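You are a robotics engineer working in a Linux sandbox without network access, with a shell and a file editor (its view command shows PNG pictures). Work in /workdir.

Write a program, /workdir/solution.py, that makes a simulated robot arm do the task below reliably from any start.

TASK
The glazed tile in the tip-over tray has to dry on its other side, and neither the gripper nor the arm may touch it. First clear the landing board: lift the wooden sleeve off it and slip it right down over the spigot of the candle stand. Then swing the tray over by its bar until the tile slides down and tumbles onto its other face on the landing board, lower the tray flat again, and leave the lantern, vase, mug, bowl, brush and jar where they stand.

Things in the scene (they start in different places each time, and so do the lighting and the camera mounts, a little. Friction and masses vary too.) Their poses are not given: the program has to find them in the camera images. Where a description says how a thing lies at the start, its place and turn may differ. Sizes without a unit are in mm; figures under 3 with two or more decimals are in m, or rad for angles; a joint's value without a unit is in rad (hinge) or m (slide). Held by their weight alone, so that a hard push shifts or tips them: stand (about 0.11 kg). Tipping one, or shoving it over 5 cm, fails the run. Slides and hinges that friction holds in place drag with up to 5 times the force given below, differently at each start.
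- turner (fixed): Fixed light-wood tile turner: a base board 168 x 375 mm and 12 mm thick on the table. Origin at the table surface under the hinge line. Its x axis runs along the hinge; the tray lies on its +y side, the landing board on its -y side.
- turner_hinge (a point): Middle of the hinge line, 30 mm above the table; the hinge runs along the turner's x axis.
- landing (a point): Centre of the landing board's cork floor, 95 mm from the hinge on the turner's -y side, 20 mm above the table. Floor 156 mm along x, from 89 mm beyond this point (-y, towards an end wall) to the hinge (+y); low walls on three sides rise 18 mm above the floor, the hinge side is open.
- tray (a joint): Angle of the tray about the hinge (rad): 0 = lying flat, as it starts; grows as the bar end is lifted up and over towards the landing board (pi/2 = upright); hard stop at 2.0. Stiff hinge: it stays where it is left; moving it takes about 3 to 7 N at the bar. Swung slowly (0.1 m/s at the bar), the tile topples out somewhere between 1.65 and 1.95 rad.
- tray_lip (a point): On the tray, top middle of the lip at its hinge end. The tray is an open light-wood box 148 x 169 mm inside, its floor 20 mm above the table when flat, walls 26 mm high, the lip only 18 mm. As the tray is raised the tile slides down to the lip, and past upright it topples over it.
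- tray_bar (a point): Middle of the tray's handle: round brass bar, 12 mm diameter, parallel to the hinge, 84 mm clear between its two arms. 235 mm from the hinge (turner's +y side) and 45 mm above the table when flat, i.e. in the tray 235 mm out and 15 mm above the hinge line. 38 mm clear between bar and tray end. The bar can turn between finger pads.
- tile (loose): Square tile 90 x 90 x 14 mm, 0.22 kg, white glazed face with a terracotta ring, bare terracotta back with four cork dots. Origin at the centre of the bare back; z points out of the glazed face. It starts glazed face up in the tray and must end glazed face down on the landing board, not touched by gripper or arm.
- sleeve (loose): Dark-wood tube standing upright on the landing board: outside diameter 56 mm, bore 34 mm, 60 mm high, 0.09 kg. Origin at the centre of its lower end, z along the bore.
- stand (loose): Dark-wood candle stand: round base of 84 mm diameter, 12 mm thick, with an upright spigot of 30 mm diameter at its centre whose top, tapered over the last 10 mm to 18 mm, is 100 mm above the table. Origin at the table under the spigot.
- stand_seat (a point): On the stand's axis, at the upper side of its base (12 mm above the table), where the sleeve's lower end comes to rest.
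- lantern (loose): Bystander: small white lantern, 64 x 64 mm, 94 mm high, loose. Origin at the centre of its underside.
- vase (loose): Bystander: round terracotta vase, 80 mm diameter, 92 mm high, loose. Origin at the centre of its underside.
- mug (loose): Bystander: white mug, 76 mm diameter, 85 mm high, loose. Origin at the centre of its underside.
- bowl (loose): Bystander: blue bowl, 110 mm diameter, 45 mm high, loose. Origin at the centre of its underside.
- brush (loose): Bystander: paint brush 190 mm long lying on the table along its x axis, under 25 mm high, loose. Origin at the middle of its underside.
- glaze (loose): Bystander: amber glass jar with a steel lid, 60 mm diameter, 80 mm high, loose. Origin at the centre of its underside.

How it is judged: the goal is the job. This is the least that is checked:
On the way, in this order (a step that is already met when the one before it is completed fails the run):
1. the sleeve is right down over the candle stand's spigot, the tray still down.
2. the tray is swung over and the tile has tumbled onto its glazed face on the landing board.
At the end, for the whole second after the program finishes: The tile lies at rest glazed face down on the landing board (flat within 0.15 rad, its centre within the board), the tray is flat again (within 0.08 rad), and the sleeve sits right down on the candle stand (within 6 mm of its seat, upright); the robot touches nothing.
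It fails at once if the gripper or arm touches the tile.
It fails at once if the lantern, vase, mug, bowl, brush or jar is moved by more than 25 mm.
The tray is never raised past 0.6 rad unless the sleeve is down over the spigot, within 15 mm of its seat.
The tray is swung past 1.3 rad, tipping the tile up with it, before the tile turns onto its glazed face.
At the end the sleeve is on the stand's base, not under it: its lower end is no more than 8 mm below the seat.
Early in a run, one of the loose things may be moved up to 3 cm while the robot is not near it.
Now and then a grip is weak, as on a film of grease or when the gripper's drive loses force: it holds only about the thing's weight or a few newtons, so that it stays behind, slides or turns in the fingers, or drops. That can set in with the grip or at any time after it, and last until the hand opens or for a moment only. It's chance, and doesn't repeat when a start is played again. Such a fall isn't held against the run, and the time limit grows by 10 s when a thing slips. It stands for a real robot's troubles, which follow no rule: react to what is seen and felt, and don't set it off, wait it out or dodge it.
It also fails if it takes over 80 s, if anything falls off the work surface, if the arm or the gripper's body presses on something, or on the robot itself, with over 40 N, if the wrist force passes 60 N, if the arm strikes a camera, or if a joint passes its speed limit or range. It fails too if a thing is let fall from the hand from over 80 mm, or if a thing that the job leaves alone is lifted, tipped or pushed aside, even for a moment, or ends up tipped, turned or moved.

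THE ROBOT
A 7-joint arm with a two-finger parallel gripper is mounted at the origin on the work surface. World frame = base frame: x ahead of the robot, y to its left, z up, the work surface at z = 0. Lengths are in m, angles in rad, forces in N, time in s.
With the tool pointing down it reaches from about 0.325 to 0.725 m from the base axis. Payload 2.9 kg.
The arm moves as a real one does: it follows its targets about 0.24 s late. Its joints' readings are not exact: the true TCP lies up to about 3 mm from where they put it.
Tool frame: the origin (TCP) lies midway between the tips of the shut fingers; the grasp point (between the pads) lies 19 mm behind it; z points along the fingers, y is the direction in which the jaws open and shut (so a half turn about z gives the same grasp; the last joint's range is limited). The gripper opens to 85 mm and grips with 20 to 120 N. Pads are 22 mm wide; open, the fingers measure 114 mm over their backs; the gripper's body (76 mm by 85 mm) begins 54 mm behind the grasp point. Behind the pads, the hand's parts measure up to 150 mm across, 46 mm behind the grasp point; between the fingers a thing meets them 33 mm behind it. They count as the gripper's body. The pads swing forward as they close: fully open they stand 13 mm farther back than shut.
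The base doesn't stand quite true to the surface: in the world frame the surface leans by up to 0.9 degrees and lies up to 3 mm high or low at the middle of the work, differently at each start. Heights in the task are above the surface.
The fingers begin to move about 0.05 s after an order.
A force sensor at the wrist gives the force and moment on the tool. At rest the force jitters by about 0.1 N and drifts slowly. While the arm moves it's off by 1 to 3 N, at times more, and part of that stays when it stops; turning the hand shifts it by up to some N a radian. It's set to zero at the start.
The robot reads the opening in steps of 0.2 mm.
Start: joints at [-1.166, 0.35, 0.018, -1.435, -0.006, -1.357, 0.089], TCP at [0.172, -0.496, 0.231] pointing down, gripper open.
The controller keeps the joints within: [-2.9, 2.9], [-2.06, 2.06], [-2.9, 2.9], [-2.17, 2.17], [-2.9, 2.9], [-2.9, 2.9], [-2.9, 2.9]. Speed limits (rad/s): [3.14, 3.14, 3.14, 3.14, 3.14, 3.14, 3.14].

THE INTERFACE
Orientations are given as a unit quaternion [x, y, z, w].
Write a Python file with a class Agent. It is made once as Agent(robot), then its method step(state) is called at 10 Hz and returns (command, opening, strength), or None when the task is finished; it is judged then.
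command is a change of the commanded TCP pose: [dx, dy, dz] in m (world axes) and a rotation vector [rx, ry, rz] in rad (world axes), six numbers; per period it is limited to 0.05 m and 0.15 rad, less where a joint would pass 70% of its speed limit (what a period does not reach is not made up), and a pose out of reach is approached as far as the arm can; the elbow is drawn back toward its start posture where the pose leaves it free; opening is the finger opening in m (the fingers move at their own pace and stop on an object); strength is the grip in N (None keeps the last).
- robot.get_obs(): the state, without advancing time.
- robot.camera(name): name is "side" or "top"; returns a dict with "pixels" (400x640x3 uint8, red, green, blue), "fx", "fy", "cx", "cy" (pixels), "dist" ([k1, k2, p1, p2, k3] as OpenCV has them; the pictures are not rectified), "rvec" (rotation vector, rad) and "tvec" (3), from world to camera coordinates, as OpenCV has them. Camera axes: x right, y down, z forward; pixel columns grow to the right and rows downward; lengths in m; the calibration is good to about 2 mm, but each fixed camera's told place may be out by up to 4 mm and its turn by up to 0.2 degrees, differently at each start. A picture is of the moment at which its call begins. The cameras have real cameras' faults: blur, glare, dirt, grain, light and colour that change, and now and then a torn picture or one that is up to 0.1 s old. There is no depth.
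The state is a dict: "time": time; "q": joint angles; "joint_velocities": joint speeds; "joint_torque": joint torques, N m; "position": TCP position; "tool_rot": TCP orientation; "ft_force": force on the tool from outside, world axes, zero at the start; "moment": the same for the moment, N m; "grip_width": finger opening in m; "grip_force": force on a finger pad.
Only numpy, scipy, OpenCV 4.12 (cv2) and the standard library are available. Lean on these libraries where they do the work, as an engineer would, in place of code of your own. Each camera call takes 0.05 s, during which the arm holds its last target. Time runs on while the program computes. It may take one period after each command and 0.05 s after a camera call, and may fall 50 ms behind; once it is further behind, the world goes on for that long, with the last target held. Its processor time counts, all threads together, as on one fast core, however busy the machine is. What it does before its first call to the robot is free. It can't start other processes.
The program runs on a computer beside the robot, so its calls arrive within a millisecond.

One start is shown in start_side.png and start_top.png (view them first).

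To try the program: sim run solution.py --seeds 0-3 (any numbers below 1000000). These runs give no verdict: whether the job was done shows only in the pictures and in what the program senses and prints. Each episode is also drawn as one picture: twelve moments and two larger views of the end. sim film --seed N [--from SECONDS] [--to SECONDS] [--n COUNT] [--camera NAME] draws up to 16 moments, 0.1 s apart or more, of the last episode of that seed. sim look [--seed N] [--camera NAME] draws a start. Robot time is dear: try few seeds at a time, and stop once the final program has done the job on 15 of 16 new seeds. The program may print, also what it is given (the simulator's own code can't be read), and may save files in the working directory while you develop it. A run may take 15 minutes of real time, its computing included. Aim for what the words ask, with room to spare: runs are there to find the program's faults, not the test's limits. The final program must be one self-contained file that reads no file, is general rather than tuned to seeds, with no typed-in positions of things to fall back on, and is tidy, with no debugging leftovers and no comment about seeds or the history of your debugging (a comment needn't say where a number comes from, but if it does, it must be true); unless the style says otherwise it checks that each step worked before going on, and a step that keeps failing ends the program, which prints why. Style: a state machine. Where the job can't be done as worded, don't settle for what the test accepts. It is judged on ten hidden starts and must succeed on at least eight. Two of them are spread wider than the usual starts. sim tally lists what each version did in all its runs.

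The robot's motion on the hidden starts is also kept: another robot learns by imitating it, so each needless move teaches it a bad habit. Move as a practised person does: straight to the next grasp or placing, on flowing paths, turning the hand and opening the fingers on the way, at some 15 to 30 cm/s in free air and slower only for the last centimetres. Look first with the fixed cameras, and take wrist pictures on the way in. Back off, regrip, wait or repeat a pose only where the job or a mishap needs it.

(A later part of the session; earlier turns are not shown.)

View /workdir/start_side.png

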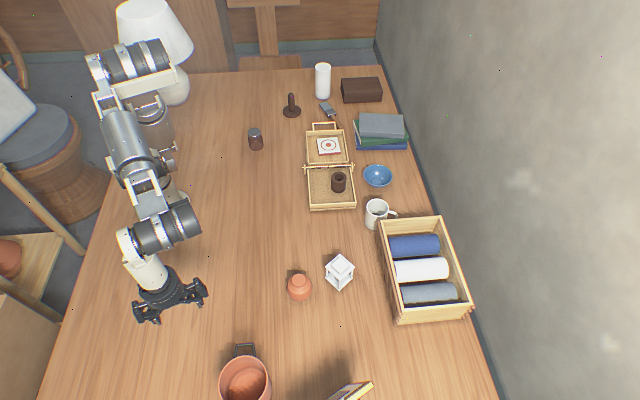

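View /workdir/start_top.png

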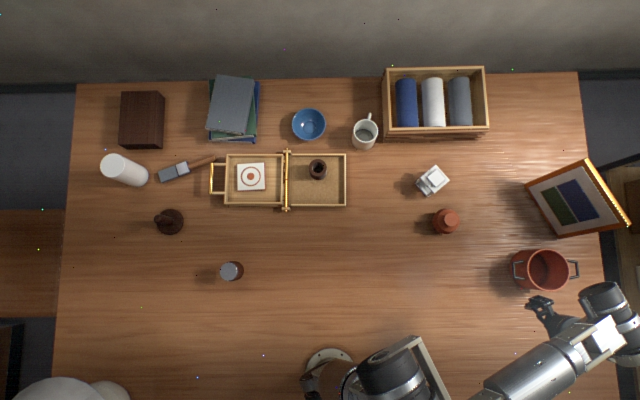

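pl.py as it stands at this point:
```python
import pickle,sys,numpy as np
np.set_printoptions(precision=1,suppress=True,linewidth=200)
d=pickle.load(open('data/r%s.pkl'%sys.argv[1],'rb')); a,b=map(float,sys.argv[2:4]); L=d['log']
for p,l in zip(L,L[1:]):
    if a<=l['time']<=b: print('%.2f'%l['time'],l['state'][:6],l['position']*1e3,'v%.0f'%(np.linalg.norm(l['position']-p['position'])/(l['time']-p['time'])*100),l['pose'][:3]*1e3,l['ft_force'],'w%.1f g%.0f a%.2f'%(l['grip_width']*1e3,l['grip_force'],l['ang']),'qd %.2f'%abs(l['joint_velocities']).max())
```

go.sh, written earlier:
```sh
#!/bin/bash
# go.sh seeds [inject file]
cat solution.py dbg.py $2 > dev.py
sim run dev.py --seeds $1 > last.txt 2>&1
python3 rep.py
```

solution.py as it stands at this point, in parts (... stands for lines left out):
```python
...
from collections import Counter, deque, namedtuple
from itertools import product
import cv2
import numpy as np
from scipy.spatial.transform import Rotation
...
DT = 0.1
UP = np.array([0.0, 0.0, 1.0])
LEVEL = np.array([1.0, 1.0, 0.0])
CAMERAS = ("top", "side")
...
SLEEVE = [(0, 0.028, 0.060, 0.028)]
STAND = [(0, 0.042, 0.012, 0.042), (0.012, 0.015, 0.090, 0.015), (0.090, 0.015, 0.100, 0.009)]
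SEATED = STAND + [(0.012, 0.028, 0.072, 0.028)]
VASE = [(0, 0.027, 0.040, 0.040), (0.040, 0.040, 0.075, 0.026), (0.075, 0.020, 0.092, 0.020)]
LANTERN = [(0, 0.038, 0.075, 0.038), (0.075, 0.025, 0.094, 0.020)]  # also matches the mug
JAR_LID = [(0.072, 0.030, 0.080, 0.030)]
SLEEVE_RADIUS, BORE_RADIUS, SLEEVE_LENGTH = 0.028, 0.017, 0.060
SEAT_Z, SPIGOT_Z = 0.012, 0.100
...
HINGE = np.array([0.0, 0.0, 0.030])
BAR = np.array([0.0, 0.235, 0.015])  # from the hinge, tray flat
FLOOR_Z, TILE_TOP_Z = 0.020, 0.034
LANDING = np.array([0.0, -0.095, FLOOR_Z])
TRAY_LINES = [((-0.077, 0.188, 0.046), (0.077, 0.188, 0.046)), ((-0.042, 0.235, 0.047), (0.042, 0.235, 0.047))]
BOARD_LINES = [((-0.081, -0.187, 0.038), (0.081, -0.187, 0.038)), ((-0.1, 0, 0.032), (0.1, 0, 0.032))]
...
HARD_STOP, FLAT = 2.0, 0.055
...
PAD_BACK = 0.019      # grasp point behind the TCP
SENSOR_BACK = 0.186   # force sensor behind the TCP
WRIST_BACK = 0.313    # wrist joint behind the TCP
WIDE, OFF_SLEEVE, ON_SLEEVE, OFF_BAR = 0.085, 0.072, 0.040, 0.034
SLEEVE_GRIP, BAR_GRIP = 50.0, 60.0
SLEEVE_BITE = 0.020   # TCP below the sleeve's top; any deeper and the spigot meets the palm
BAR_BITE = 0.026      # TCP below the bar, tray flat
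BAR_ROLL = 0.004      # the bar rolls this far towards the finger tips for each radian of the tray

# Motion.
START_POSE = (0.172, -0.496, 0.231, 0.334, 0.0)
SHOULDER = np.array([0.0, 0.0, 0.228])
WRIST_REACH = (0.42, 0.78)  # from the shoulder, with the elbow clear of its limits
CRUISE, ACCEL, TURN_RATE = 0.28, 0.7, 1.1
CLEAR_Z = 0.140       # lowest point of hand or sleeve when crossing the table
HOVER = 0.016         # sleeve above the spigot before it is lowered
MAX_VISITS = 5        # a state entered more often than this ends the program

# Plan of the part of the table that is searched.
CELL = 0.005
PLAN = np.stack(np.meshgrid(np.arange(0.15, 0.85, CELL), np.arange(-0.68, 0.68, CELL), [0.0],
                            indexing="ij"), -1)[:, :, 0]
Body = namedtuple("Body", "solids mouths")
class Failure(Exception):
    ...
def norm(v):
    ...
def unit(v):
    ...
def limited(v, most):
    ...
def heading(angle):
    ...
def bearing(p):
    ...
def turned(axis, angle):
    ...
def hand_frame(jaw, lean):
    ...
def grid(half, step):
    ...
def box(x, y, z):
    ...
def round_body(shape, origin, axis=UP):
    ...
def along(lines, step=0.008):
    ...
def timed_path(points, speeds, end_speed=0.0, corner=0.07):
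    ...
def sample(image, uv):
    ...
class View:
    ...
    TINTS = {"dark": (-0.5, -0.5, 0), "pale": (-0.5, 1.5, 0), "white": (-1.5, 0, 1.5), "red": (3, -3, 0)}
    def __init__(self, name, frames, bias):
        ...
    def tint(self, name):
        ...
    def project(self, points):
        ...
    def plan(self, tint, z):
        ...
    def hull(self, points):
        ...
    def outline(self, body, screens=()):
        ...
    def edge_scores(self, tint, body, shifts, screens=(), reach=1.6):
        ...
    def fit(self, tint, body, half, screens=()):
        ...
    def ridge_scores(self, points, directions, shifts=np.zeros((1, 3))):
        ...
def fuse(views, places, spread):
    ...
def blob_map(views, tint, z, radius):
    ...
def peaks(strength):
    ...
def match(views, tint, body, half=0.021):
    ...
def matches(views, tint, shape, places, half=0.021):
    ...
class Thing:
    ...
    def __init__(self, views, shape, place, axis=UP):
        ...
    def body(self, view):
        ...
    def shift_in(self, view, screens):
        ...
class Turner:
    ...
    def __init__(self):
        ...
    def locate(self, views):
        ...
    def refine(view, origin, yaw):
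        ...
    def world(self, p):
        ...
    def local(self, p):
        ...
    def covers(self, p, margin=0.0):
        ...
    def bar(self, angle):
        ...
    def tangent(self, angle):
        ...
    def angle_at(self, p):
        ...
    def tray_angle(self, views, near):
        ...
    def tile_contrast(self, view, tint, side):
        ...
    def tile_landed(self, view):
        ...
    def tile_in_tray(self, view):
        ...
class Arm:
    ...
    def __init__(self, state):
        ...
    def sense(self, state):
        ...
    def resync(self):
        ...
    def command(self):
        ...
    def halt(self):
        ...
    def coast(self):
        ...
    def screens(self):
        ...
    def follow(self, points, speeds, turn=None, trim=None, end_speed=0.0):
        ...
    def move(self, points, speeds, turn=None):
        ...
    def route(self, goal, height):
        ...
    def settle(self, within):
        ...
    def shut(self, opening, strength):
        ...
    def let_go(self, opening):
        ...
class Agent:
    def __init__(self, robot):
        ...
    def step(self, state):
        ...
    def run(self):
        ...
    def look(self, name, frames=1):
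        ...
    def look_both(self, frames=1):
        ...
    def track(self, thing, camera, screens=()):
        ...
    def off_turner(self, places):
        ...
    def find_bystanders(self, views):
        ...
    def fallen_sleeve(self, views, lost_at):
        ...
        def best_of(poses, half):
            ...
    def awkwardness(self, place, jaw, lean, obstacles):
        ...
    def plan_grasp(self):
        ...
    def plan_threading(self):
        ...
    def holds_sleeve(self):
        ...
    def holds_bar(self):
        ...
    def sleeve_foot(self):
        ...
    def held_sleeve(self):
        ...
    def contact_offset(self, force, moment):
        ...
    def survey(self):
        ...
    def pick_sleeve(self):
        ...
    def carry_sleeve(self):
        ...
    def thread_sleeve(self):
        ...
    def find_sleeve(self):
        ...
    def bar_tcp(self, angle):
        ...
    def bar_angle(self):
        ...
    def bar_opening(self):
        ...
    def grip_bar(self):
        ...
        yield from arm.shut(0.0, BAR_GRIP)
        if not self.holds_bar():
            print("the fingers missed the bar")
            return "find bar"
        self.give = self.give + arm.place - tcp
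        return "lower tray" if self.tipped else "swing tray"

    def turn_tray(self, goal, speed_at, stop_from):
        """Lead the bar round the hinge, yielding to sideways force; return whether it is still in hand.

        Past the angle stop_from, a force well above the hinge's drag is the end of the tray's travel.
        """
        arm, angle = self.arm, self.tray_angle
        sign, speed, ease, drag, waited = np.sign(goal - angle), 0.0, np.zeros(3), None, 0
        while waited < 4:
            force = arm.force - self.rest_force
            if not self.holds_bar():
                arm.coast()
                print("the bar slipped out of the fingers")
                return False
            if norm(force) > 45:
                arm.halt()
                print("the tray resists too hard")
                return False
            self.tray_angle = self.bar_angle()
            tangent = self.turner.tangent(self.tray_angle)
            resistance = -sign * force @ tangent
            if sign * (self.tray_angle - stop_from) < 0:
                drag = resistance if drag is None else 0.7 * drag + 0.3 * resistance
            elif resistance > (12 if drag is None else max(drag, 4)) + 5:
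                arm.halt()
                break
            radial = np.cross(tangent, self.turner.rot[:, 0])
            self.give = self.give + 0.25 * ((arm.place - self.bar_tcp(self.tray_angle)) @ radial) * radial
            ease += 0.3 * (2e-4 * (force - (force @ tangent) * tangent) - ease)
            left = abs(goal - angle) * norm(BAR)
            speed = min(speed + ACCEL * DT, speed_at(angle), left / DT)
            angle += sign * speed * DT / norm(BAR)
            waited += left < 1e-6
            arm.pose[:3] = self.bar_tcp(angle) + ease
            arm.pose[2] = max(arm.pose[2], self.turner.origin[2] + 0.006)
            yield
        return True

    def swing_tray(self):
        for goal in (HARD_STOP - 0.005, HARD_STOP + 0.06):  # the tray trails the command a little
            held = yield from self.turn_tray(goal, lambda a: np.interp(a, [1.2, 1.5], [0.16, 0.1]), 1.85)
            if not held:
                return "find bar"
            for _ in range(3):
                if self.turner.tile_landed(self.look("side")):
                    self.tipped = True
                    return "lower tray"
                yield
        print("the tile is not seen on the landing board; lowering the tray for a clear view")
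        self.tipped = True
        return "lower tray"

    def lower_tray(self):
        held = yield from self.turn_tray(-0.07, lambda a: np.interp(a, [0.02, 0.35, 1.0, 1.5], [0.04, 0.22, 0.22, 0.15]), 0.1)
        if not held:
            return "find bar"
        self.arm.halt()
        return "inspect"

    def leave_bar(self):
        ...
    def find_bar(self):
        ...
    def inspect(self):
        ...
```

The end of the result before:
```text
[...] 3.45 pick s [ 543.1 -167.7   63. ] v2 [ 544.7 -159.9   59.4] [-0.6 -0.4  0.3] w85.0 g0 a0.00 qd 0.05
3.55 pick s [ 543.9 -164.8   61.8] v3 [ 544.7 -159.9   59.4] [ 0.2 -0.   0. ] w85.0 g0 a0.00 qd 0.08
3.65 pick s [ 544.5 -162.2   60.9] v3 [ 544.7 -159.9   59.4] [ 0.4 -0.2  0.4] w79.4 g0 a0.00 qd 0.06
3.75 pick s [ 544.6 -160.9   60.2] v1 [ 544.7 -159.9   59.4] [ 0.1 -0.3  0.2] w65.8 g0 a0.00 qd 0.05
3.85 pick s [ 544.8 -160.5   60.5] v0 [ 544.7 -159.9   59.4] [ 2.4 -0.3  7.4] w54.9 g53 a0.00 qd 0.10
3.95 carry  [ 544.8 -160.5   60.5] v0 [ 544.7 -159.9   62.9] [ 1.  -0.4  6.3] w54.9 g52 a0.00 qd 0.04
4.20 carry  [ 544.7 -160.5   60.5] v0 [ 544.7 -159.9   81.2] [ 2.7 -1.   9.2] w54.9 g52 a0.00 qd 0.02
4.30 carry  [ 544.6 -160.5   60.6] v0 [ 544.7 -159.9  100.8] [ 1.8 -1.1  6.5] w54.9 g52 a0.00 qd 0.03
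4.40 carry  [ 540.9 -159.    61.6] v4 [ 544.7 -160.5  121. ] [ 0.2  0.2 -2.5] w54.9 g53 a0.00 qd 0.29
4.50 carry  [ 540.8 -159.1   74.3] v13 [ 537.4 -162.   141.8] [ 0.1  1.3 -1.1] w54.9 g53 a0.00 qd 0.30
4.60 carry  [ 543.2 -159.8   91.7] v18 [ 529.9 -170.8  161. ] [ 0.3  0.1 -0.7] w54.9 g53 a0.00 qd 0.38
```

```bash
cd /workdir; for c in 's.tray_angle>1.25' 'state=="lower tray"' 'state=="inspect"'; do printf 'def INJECT(s,st,state,o):\n    return None if %s else o\n' "$c" > inj2.py; echo $c; ./go.sh 111 inj2.py | head -2; done; python3 pl.py 111 12 17
```

```text
s.tray_angle>1.25
seed 111: ran (16.34 s, 0.24 s of it while the program computed)
  peaks : {'wrist_N': 19.78, 'joint_speed': 0.23}
state=="lower tray"
seed 111: ran (18.07 s, 0.22 s of it while the program computed)
  peaks : {'wrist_N': 20.96, 'joint_speed': 0.23}
state=="inspect"
seed 111: ran (21.42 s, 0.28 s of it while the program computed)
  peaks : {'wrist_N': 56.38, 'joint_speed': 0.23}
12.07 grip b [602.3 136.   35.9] v11 [600.6 138.4  20.2] [ 0.4 -0.3  0. ] w34.0 g0 a0.00 qd 0.17
12.18 grip b [601.5 137.1  28.5] v8 [600.6 138.4  20.2] [-0.4  1.2  0. ] w34.0 g0 a0.00 qd 0.11
12.28 grip b [601.2 137.8  24.5] v4 [600.6 138.4  20.2] [-0.1  0.5  0.1] w34.0 g0 a0.00 qd 0.07
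12.38 grip b [600.9 138.3  22.4] v2 [600.6 138.4  20.2] [0.1 0.6 0.3] w28.1 g0 a0.00 qd 0.05
12.47 grip b [600.9 144.3  21.5] v6 [600.6 138.4  20.2] [3.8 4.3 3.5] w13.2 g2 a0.00 qd 0.15
12.57 grip b [601.  144.8  21.6] v1 [600.6 138.4  20.2] [7.  1.9 6.3] w10.4 g64 a0.00 qd 0.23
12.68 swing  [601.  144.9  21.6] v0 [601.3 144.5  28.7] [7.  2.4 6.1] w10.4 g64 a0.00 qd 0.07
12.78 swing  [601.  144.9  21.6] v0 [601.3 142.9  42.8] [6.8 2.  4.5] w10.4 g64 a0.00 qd 0.05
12.88 swing  [601.  144.9  21.8] v0 [600.9 140.   58.8] [ 7.5  2.  -6.6] w10.4 g63 a0.00 qd 0.05
12.97 swing  [600.8 144.8  24.3] v3 [600.5 136.   74.6] [10.1  2.2 -8.1] w10.4 g63 a0.01 qd 0.15
13.07 swing  [600.6 144.1  32.7] v8 [599.8 131.1  90. ] [ 9.8  2.7 -9.2] w10.4 g62 a0.05 qd 0.25
13.18 swing  [600.3 142.6  45.4] v13 [598.8 125.1 105.1] [10.2  1.9 -9.5] w10.4 g62 a0.10 qd 0.26
13.28 swing  [599.9 140.   59.7] v15 [597.6 118.  119.7] [ 10.5   1.  -10.2] w10.4 g62 a0.16 qd 0.30
13.38 swing  [599.2 136.3  74.5] v15 [596.  110.1 133.9] [  8.6   1.9 -10.3] w10.4 g61 a0.23 qd 0.27
13.47 swing  [598.4 131.7  89.4] v16 [594.4 101.3 147.4] [  9.    2.3 -10.6] w10.4 g60 a0.29 qd 0.28
13.57 swing  [597.3 126.1 104.1] v16 [592.6  91.7 160.3] [10.1  3.4 -8.2] w10.4 g60 a0.36 qd 0.28
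13.68 swing  [596.2 119.6 118.3] v16 [590.6  81.3 172.6] [ 9.   2.  -6.5] w10.4 g59 a0.42 qd 0.25
13.78 swing  [594.8 112.3 132.1] v16 [588.5  70.  184. ] [ 10.1   3.5 -12. ] w10.4 g59 a0.49 qd 0.27
13.88 swing  [593.2 103.5 145.7] v16 [586.1  58.1 194.7] [ 9.   2.6 -6. ] w10.4 g60 a0.55 qd 0.24
13.97 swing  [591.5  94.5 158. ] v15 [583.7  45.5 204.5] [ 9.6  2.3 -8. ] w10.4 g60 a0.62 qd 0.21
14.07 swing  [589.8  85.1 169.5] v15 [581.2  32.3 213.4] [ 9.   4.  -7.7] w10.4 g59 a0.68 qd 0.22
14.18 swing  [587.9  74.8 180.7] v15 [578.5  18.7 221.5] [ 8.8  5.6 -4.1] w10.4 g59 a0.75 qd 0.22
14.28 swing  [585.9  63.8 191.2] v15 [575.7   4.5 228.6] [ 8.6  6.8 -6.3] w10.4 g58 a0.81 qd 0.24
14.38 swing  [583.7  52.2 200.9] v15 [572.8  -9.9 234.9] [ 7.6  7.8 -1.3] w10.4 g59 a0.87 qd 0.26
14.47 swing  [581.5  40.  209.9] v15 [569.9 -24.7 240.1] [ 7.2 10.1 -2.2] w10.4 g58 a0.94 qd 0.26
14.57 swing  [579.2  27.3 218. ] v15 [567.  -38.9 244.2] [6.8 9.5 2.9] w10.4 g59 a1.00 qd 0.26
14.68 swing  [576.8  13.9 225.4] v15 [564.3 -52.  247.4] [ 4.8 11.3  7.3] w10.4 g59 a1.07 qd 0.28
14.78 swing  [574.3   0.2 231.8] v15 [561.7 -64.2 249.5] [ 4.  12.5  8. ] w10.4 g59 a1.13 qd 0.27
14.88 swing  [571.7 -13.6 237.2] v15 [559.4 -75.4 250.9] [ 3.9 13.2  9.9] w10.4 g58 a1.20 qd 0.27
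14.97 swing  [569.3 -27.1 241.6] v14 [557.3 -85.7 251.9] [ 2.9 12.5 15.7] w10.4 g59 a1.26 qd 0.25
15.07 swing  [566.9 -40.1 244.9] v14 [555.3 -95.5 252.4] [ 2.2 12.3 18.7] w10.4 g59 a1.31 qd 0.24
15.18 swing  [564.6 -52.4 247.4] v13 [ 553.2 -105.3  252.3] [ 0.2 10.7 17.7] w10.4 g58 a1.37 qd 0.22
15.28 swing  [562.4 -64.5 248.7] v12 [ 551.2 -115.1  251.4] [ 0.3  9.  15.4] w10.2 g60 a1.42 qd 0.21
15.38 swing  [560.2 -75.9 249.2] v12 [ 549.2 -125.   250. ] [ 1.2  9.3 16.4] w10.2 g60 a1.47 qd 0.20
15.47 swing  [558.2 -86.7 249.2] v11 [ 547.3 -134.7  247.9] [ 0.9  8.2 13.5] w10.2 g60 a1.52 qd 0.20
15.57 swing  [556.3 -96.9 248.8] v10 [ 545.6 -144.4  245. ] [3.2 6.8 7.1] w10.2 g60 a1.56 qd 0.19
15.68 swing  [ 554.6 -106.2  248.4] v9 [ 543.9 -153.9  241.4] [ 3.8  7.3 -0.9] w10.2 g59 a1.60 qd 0.19
15.78 swing  [ 552.8 -115.8  247.5] v10 [ 542.2 -163.2  237.7] [ 3.2  7.8 -0.3] w10.2 g59 a1.64 qd 0.19
15.88 swing  [ 550.9 -126.4  246.1] v11 [ 540.3 -172.4  234.1] [1.2 7.4 5. ] w10.2 g59 a1.69 qd 0.19
15.97 swing  [ 548.9 -137.   244.1] v11 [ 538.5 -181.5  230.4] [1.1 6.4 8.8] w10.2 g59 a1.73 qd 0.19
16.07 swing  [ 547.  -147.4  241.4] v11 [ 536.7 -190.4  226.2] [0.1 5.5 8.9] w10.2 g59 a1.78 qd 0.19
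16.18 swing  [ 545.1 -157.5  238. ] v11 [ 536.2 -193.1  224.9] [ 0.8  4.2 10.7] w10.2 g60 a1.83 qd 0.18
16.27 swing  [ 543.1 -168.   234.2] v11 [ 536.2 -193.1  224.8] [0.5 2.1 9.5] w10.2 g60 a1.88 qd 0.16
16.38 swing  [ 541.6 -176.   231. ] v9 [ 536.2 -193.1  224.7] [0.6 1.5 8.3] w10.2 g60 a1.91 qd 0.10
16.48 swing  [ 540.8 -180.2  229.1] v5 [ 536.2 -193.1  224.6] [0.3 2.2 8.6] w10.2 g60 a1.93 qd 0.05
16.57 swing  [ 540.4 -182.3  228.1] v2 [ 536.2 -193.1  224.5] [0.5 2.9 8.8] w10.2 g60 a1.94 qd 0.03
16.68 lower  [ 540.2 -183.4  227.6] v1 [ 539.5 -175.8  231.4] [0.7 2.9 8.6] w10.2 g60 a1.95 qd 0.02
16.82 lower  [ 540.1 -184.1  227.3] v1 [ 542.  -163.2  236.5] [0.8 2.5 8. ] w10.2 g60 a1.95 qd 0.01
16.93 lower  [ 540.1 -184.1  227.3] v0 [ 544.6 -149.2  241.1] [0.2 0.4 7.6] w10.2 g60 a1.95 qd 0.02
```

```bash
cd /workdir; python3 pl.py 111 16.9 22; ./go.sh 111 | head -2;  python3 pl.py 111 19 23; python3 pl.py 111 0 0; python3 - <<'E'
import pickle,numpy as np
np.set_printoptions(precision=2,suppress=True,linewidth=200)
for l in pickle.load(open('data/r111.pkl','rb'))['log'][-16:]: print(l['state'],l['q'],l['joint_velocities'],l['moment'])
E
```

```text
16.93 lower  [ 540.1 -184.1  227.3] v0 [ 544.6 -149.2  241.1] [0.2 0.4 7.6] w10.2 g60 a1.95 qd 0.02
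17.02 lower  [ 540.1 -183.5  227.6] v1 [ 547.8 -135.   244.5] [ 5.7 -5.2  1.1] w10.2 g59 a1.95 qd 0.18
17.12 lower  [ 541.5 -175.7  231.1] v9 [ 550.8 -120.7  247.2] [ 6.2 -6.8  5.9] w10.2 g60 a1.91 qd 0.24
17.23 lower  [ 543.6 -164.6  235.6] v12 [ 553.8 -106.2  249.1] [ 5.1 -8.4  6.9] w10.2 g60 a1.86 qd 0.26
17.32 lower  [ 545.8 -152.7  239.5] v13 [556.7 -91.5 250. ] [  3.9 -10.1   7.6] w10.2 g60 a1.81 qd 0.27
17.43 lower  [ 548.1 -140.5  242.9] v13 [559.5 -76.8 250. ] [  2.6 -11.    8.8] w10.2 g60 a1.75 qd 0.27
17.52 lower  [ 550.6 -127.4  245.9] v14 [562.2 -61.7 249.2] [  0.4 -10.7  12.3] w10.2 g60 a1.69 qd 0.28
17.62 lower  [ 553.4 -112.6  247.8] v15 [565.1 -45.8 247.2] [-1.1 -9.2 15.6] w10.2 g61 a1.63 qd 0.29
17.73 lower  [556.2 -97.1 248.7] v16 [568.2 -29.1 243.7] [-0.4 -8.1 17. ] w10.2 g62 a1.56 qd 0.29
17.82 lower  [559.2 -80.9 248.5] v16 [571.4 -11.7 238.3] [ 0.3 -6.6 14.2] w10.2 g62 a1.49 qd 0.30
17.93 lower  [562.4 -64.1 247.4] v17 [574.9   6.2 230.5] [ 0.6 -6.9  5.3] w10.2 g61 a1.42 qd 0.31
18.02 lower  [565.5 -47.5 245.5] v17 [578.3  24.5 221. ] [-0.2 -7.   5.8] w10.2 g61 a1.35 qd 0.32
18.12 lower  [568.8 -29.9 241.8] v18 [581.7  43.1 209.6] [-2.9 -6.1 10.3] w10.2 g61 a1.27 qd 0.33
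18.23 lower  [572.4 -10.8 235.4] v20 [584.8  60.7 196.2] [-4.6 -3.2 10.4] w10.2 g62 a1.18 qd 0.34
18.32 lower  [576.    8.9 226.9] v22 [587.7  77.1 181.3] [-4.6 -1.2 13. ] w10.2 g63 a1.09 qd 0.33
18.43 lower  [579.7  28.4 216.2] v23 [590.4  92.1 164.8] [-4.5 -0.2 13.3] w10.2 g64 a1.00 qd 0.33
18.52 lower  [583.2  47.3 203.4] v23 [592.8 105.4 146.8] [-3.7  0.8 10.9] w10.2 g65 a0.90 qd 0.33
18.62 lower  [586.4  65.  188.8] v23 [595.1 116.9 127.5] [-2.3  0.9  9.2] w10.2 g65 a0.80 qd 0.29
18.73 lower  [589.4  81.  172.8] v23 [597.  126.5 107.2] [-1.4 -1.   8.4] w10.2 g66 a0.70 qd 0.32
18.82 lower  [592.   95.5 155.2] v23 [598.6 134.4  86. ] [-1.4  0.2  7.2] w10.2 g67 a0.61 qd 0.34
18.93 lower  [594.4 108.3 136.3] v23 [599.6 139.2  68.5] [-0.3 -0.2  6.7] w10.2 g68 a0.51 qd 0.36
19.02 lower  [596.4 119.3 116.5] v23 [600.2 141.8  54.7] [-0.4 -2.2  5.8] w10.2 g69 a0.41 qd 0.37
19.12 lower  [597.9 127.9  96.9] v21 [600.6 143.4  44.1] [-0.   0.2  6.8] w10.2 g70 a0.32 qd 0.35
19.23 lower  [599.  134.   79.4] v19 [600.8 144.2  35.8] [-0.1 -1.3  5.6] w10.2 g71 a0.25 qd 0.30
19.32 lower  [599.7 138.1  64.6] v15 [600.9 144.7  29.5] [-0.3 -0.1  7. ] w10.2 g71 a0.18 qd 0.26
19.43 lower  [600.2 140.7  52.6] v12 [600.9 144.9  24.6] [-0.8 -1.1  6.5] w10.2 g72 a0.13 qd 0.20
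19.52 lower  [600.5 142.2  43.1] v10 [601.  145.1  20.4] [-0.5 -0.1  6.6] w10.2 g72 a0.09 qd 0.16
19.62 lower  [600.7 143.2  35.6] v8 [601.  145.2  16.3] [-0.5  0.3  6.1] w10.2 g73 a0.06 qd 0.13
19.73 lower  [600.8 143.9  29.7] v6 [601.  145.2  12.2] [-0.7  0.   5.9] w10.2 g73 a0.04 qd 0.11
19.82 lower  [600.9 144.3  24.7] v5 [600.9 145.2   8.2] [-1.   0.4  6.1] w10.2 g73 a0.01 qd 0.09
19.93 lower  [600.9 144.5  20.2] v5 [600.9 145.2   7.2] [-0.5  0.6  6.6] w10.2 g73 a-0.00 qd 0.08
20.02 inspec [601.  144.5  19.4] v1 [601.  144.5  19.4] [-8.5  1.1 30.6] w10.2 g76 a-0.01 qd 0.10
seed 111: ran (22.43 s, 0.18 s of it while the program computed)
  peaks : {'wrist_N': 33.44, 'joint_speed': 0.23}
19.03 lower  [596.4 119.4 116. ] v23 [600.2 141.9  54.3] [-0.6 -2.5  6. ] w10.2 g69 a0.41 qd 0.37
19.13 lower  [598.  128.   96.4] v21 [600.6 143.5  43.7] [-0.   0.   6.7] w10.2 g70 a0.32 qd 0.35
19.23 lower  [599.1 134.1  78.9] v19 [600.8 144.3  35.5] [-0.2 -1.6  5.6] w10.2 g71 a0.25 qd 0.30
19.33 lower  [599.8 138.1  64.1] v15 [600.9 144.8  29.2] [-0.3 -0.4  6.8] w10.2 g72 a0.18 qd 0.25
19.43 lower  [600.2 140.7  52.1] v12 [600.9 145.   24.3] [-1.1 -1.1  6.5] w10.2 g72 a0.13 qd 0.20
19.53 lower  [600.5 142.3  42.6] v10 [601.  145.1  20.2] [-0.4 -0.   6.2] w10.2 g73 a0.09 qd 0.16
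19.63 lower  [600.7 143.3  35.2] v8 [601.  145.2  16.1] [-0.7 -0.   6.3] w10.2 g73 a0.06 qd 0.13
19.73 lower  [600.8 143.9  29.2] v6 [601.  145.3  12. ] [-0.4  0.2  5.9] w10.2 g73 a0.03 qd 0.10
19.83 lower  [600.9 144.3  24.3] v5 [601.  145.2   7.9] [-0.9  0.2  6. ] w10.2 g73 a0.01 qd 0.09
19.93 lower  [600.9 144.6  19.8] v5 [601.  145.2   7.2] [-0.4  0.6  6.7] w10.2 g74 a-0.01 qd 0.08
20.03 inspec [601.  144.5  19.2] v1 [601.  144.5  19.2] [-9.2  0.9 31.6] w10.2 g77 a-0.01 qd 0.10
20.13 inspec [601.8 146.8  14.9] v5 [601.  144.5  19.2] [0.2 0.7 0.5] w16.2 g1 a-0.01 qd 0.32
20.23 inspec [600.8 144.8  12.5] v3 [601.  144.5  22.7] [-0.2  0.   2.2] w31.1 g0 a-0.01 qd 0.15
20.33 inspec [598.5 145.8  12.2] v3 [601.  144.5  33.2] [-0.9 -0.2  0.7] w34.0 g0 a-0.01 qd 0.05
20.43 inspec [597.1 146.3  12.7] v2 [601.  144.5  50.6] [-0.2  0.1 -0.8] w34.0 g0 a-0.01 qd 0.09
20.53 inspec [597.3 145.8  19.2] v7 [601.  144.5  67.7] [ 0.3  0.6 -0.6] w34.0 g0 a-0.01 qd 0.15
20.63 inspec [599.  145.   31.3] v12 [601.  144.5  77.8] [-0.3  0.8  0.7] w34.0 g0 a-0.01 qd 0.24
20.73 inspec [600.6 144.   46.3] v15 [601.  144.5  80.9] [-0.2 -0.1  1.2] w34.0 g0 a-0.01 qd 0.27
20.83 inspec [601.4 143.8  60.5] v14 [601.  144.5  80.9] [-0.3  0.8  1. ] w34.0 g0 a-0.01 qd 0.23
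20.93 done [601.4 144.5  70.6] v10 [601.  144.5  80.9] [ 0.3 -0.3  1. ] w34.0 g0 a0.00 qd 0.15
lower tray [ 0.23  0.69  0.11 -1.38 -0.08 -1.07  0.55] [ 0.05  0.14 -0.03 -0.05 -0.    0.2   0.03] [-0.92  0.16 -0.  ]
lower tray [ 0.24  0.71  0.11 -1.39 -0.08 -1.05  0.55] [ 0.03  0.11 -0.02 -0.04 -0.    0.16  0.01] [-0.9   0.16 -0.  ]
lower tray [ 0.24  0.72  0.11 -1.39 -0.08 -1.04  0.55] [ 0.03  0.09 -0.02 -0.04 -0.    0.13  0.01] [-0.89  0.16 -0.01]
lower tray [ 0.24  0.72  0.1  -1.4  -0.08 -1.03  0.55] [ 0.02  0.07 -0.02 -0.03 -0.    0.1   0.  ] [-0.85  0.19 -0.01]
lower tray [ 0.24  0.73  0.1  -1.4  -0.08 -1.02  0.55] [ 0.02  0.06 -0.02 -0.03 -0.    0.09  0.  ] [-0.81  0.21 -0.02]
lower tray [ 0.25  0.74  0.1  -1.4  -0.08 -1.01  0.55] [ 0.02  0.06 -0.02 -0.02 -0.    0.08  0.  ] [-0.76  0.23 -0.03]
inspect [ 0.25  0.74  0.09 -1.4  -0.08 -1.01  0.55] [ 0.1   0.02 -0.1   0.01 -0.01  0.01  0.  ] [-0.57  1.7  -0.06]
inspect [ 0.26  0.74  0.09 -1.4  -0.07 -1.    0.55] [-0.16  0.12  0.19 -0.11  0.16  0.32  0.04] [-0.08 -0.04  0.  ]
inspect [ 0.25  0.75  0.09 -1.41 -0.07 -0.99  0.55] [ 0.06  0.   -0.1  -0.   -0.03  0.15 -0.03] [-0.01 -0.02 -0.01]
inspect [ 0.25  0.75  0.09 -1.41 -0.07 -1.    0.55] [ 0.04 -0.01 -0.02  0.02 -0.01 -0.05 -0.03] [-0.02  0.02 -0.  ]
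inspect [ 0.25  0.75  0.09 -1.41 -0.07 -1.    0.55] [ 0.01 -0.05 -0.01  0.    0.03 -0.09 -0.02] [ 0.02 -0.01  0.  ]
inspect [ 0.25  0.74  0.09 -1.4  -0.07 -1.02  0.55] [-0.01 -0.12 -0.01  0.08  0.02 -0.15 -0.02] [ 0.   -0.02 -0.  ]
inspect [ 0.25  0.72  0.09 -1.39 -0.07 -1.04  0.54] [-0.02 -0.17 -0.    0.12  0.02 -0.24 -0.01] [ 0.01 -0.01  0.  ]
inspect [ 0.25  0.7   0.09 -1.38 -0.07 -1.06  0.54] [-0.02 -0.18 -0.    0.13  0.02 -0.27 -0.01] [ 0.   -0.01 -0.  ]
inspect [ 0.25  0.69  0.09 -1.37 -0.06 -1.09  0.54] [ 0.02 -0.14  0.    0.11  0.03 -0.23 -0.01] [ 0.02 -0.01 -0.01]
done [ 0.25  0.68  0.09 -1.36 -0.06 -1.11  0.54] [ 0.   -0.09  0.    0.07  0.01 -0.15 -0.01] [ 0.01 -0.01  0.  ]
```

```bash
cd /workdir; cat > p9.py <<'E'
exec(open('ed.py').read())
rep("self.turn_tray(-0.07, lambda a: np.interp(a, [0.02, 0.35, 1.0, 1.5], [0.04, 0.22, 0.22, 0.15]), 0.1)",
"self.turn_tray(-0.018, lambda a: np.interp(a, *LOWERING), 0.1)")
rep("lambda a: np.interp(a, [1.2, 1.5], [0.16, 0.1]), 1.85","lambda a: np.interp(a, *RAISING), 1.85")
s=s.replace("lambda a: np.interp(a, *LOWERING)","LOWERING").replace("lambda a: np.interp(a, *RAISING)","RAISING")
rep("goal, speed_at, stop_from","goal, speeds, stop_from")
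rep("speed_at(angle)","np.interp(angle, *speeds)")
rep("HOVER = 0.016 ","""RAISING = ([1.2, 1.5, 1.96, 2.0], [0.16, 0.10, 0.10, 0.04])    # tray angles, and the bar's speed there
LOWERING = ([0.02, 0.35, 1.0, 1.5], [0.03, 0.22, 0.22, 0.15])
HOVER = 0.016 """)
open('solution.py','w').write(s)
E
python3 p9.py
for t in 1.75 3.0; do cat > inj2.py <<E
_I={}
def INJECT(s,st,state,o):
    _I.setdefault(state,st['time']); dt=st['time']-_I.get('lower tray',99)
    if dt>$t: return None
    if 1.2<dt<1.5: return o[0],.03,o[2]
    return o
E
./go.sh 111 inj2.py | head -2; done;  python3 - <<'E'
import pickle,numpy as np
np.set_printoptions(precision=2,suppress=True,linewidth=200)
for l in pickle.load(open('data/r111.pkl','rb'))['log'][-22:]: print(l['state'],l['joint_velocities'],l['ft_force'],l['moment'],l['grip_width'])
E
```

```text
seed 111: ran (19.93 s, 0.18 s of it while the program computed)
  peaks : {'wrist_N': 20.83, 'joint_speed': 0.23}
seed 111: ran (21.06 s, 0.21 s of it while the program computed)
  peaks : {'wrist_N': 20.9, 'joint_speed': 0.23}
lower tray [ 0.22 -0.03  0.05  0.02 -0.01 -0.06  0.28] [  0.2  -10.68  12.25] [-2.65  0.12  0.2 ] 0.01023
lower tray [ 0.23 -0.01  0.06  0.02 -0.01 -0.05  0.29] [-0.81 -9.09 15.37] [-2.35  0.28  0.16] 0.01023
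lower tray [ 0.24  0.    0.06  0.01 -0.02 -0.03  0.29] [-0.41 -7.43 16.33] [-2.17  0.21  0.12] 0.01023
lower tray [ 0.25  0.    0.06 -0.   -0.01  0.02  0.3 ] [ 0.83 -6.76 14.09] [-1.99  0.09  0.11] 0.01023
lower tray [ 0.26  0.02  0.06  0.   -0.01  0.02  0.31] [ 0.19 -6.48  4.83] [-1.91  0.04  0.09] 0.01023
lower tray [ 0.28  0.07  0.1   0.03 -0.05 -0.01  0.2 ] [-0.6  -4.35  5.8 ] [-1.03 -0.06  0.03] 0.016182
find bar [ 0.27  0.08  0.05 -0.03 -0.01  0.12  0.33] [-0.78 -4.6   3.21] [-0.59  0.16  0.01] 0.029574
find bar [ 0.24  0.09  0.07 -0.03  0.    0.12  0.29] [-1.18 -3.06  2.92] [-0.56  0.09  0.01] 0.029946
find bar [ 0.1   0.02  0.07 -0.01 -0.03  0.04  0.08] [-0.07 -1.4  -1.18] [-0.62 -0.1   0.01] 0.035898
find bar [ 0.06 -0.    0.02  0.01 -0.01 -0.03  0.02] [-0.56 -1.54 -0.24] [-0.15 -0.01 -0.  ] 0.050778
find bar [ 0.08 -0.01  0.    0.    0.01 -0.    0.01] [ 0.12 -0.88  0.27] [-0.07 -0.04  0.  ] 0.065286
find bar [ 0.05 -0.    0.01 -0.   -0.01 -0.    0.  ] [0.32 0.73 0.26] [ 0.01 -0.01 -0.  ] 0.071982
find bar [-0.03 -0.   -0.04  0.04 -0.02 -0.03  0.  ] [-0.47  0.17 -0.15] [-0.01 -0.01  0.  ] 0.071982
find bar [-0.05 -0.   -0.02  0.07 -0.   -0.08 -0.  ] [-0.01  0.25 -0.44] [-0.   -0.01 -0.  ] 0.071982
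find bar [-0.03  0.   -0.03  0.15 -0.03 -0.18 -0.  ] [ 0.25  0.22 -1.05] [-0.01 -0.01 -0.  ] 0.071982
find bar [ 0.02  0.    0.01  0.26  0.   -0.3  -0.  ] [ 0.56  0.05 -0.81] [-0.01 -0.03 -0.  ] 0.071982
find bar [-0.02 -0.03  0.03  0.35 -0.02 -0.37  0.01] [-0.15  0.38 -0.26] [-0.01 -0.02 -0.  ] 0.071982
find bar [-0.03 -0.03  0.03  0.34 -0.01 -0.36  0.01] [0.64 0.44 1.03] [ 0.01 -0.02  0.  ] 0.071982
find bar [-0.01 -0.02  0.03  0.25 -0.02 -0.27  0.  ] [ 0.31 -0.89  0.32] [-0.02 -0.02  0.  ] 0.071982
grip bar [-0.   -0.03  0.02  0.15 -0.   -0.17  0.  ] [-0.41  0.01  1.15] [ 0.01 -0.01  0.  ] 0.071982
grip bar [-0.   -0.02  0.    0.04 -0.   -0.04  0.  ] [-0.2   0.48  0.4 ] [ 0.01 -0.02  0.  ] 0.071982
grip bar [-0.01 -0.02  0.    0.    0.    0.   -0.05] [-0.63  0.36  0.12] [ 0.  0. -0.] 0.071982
```

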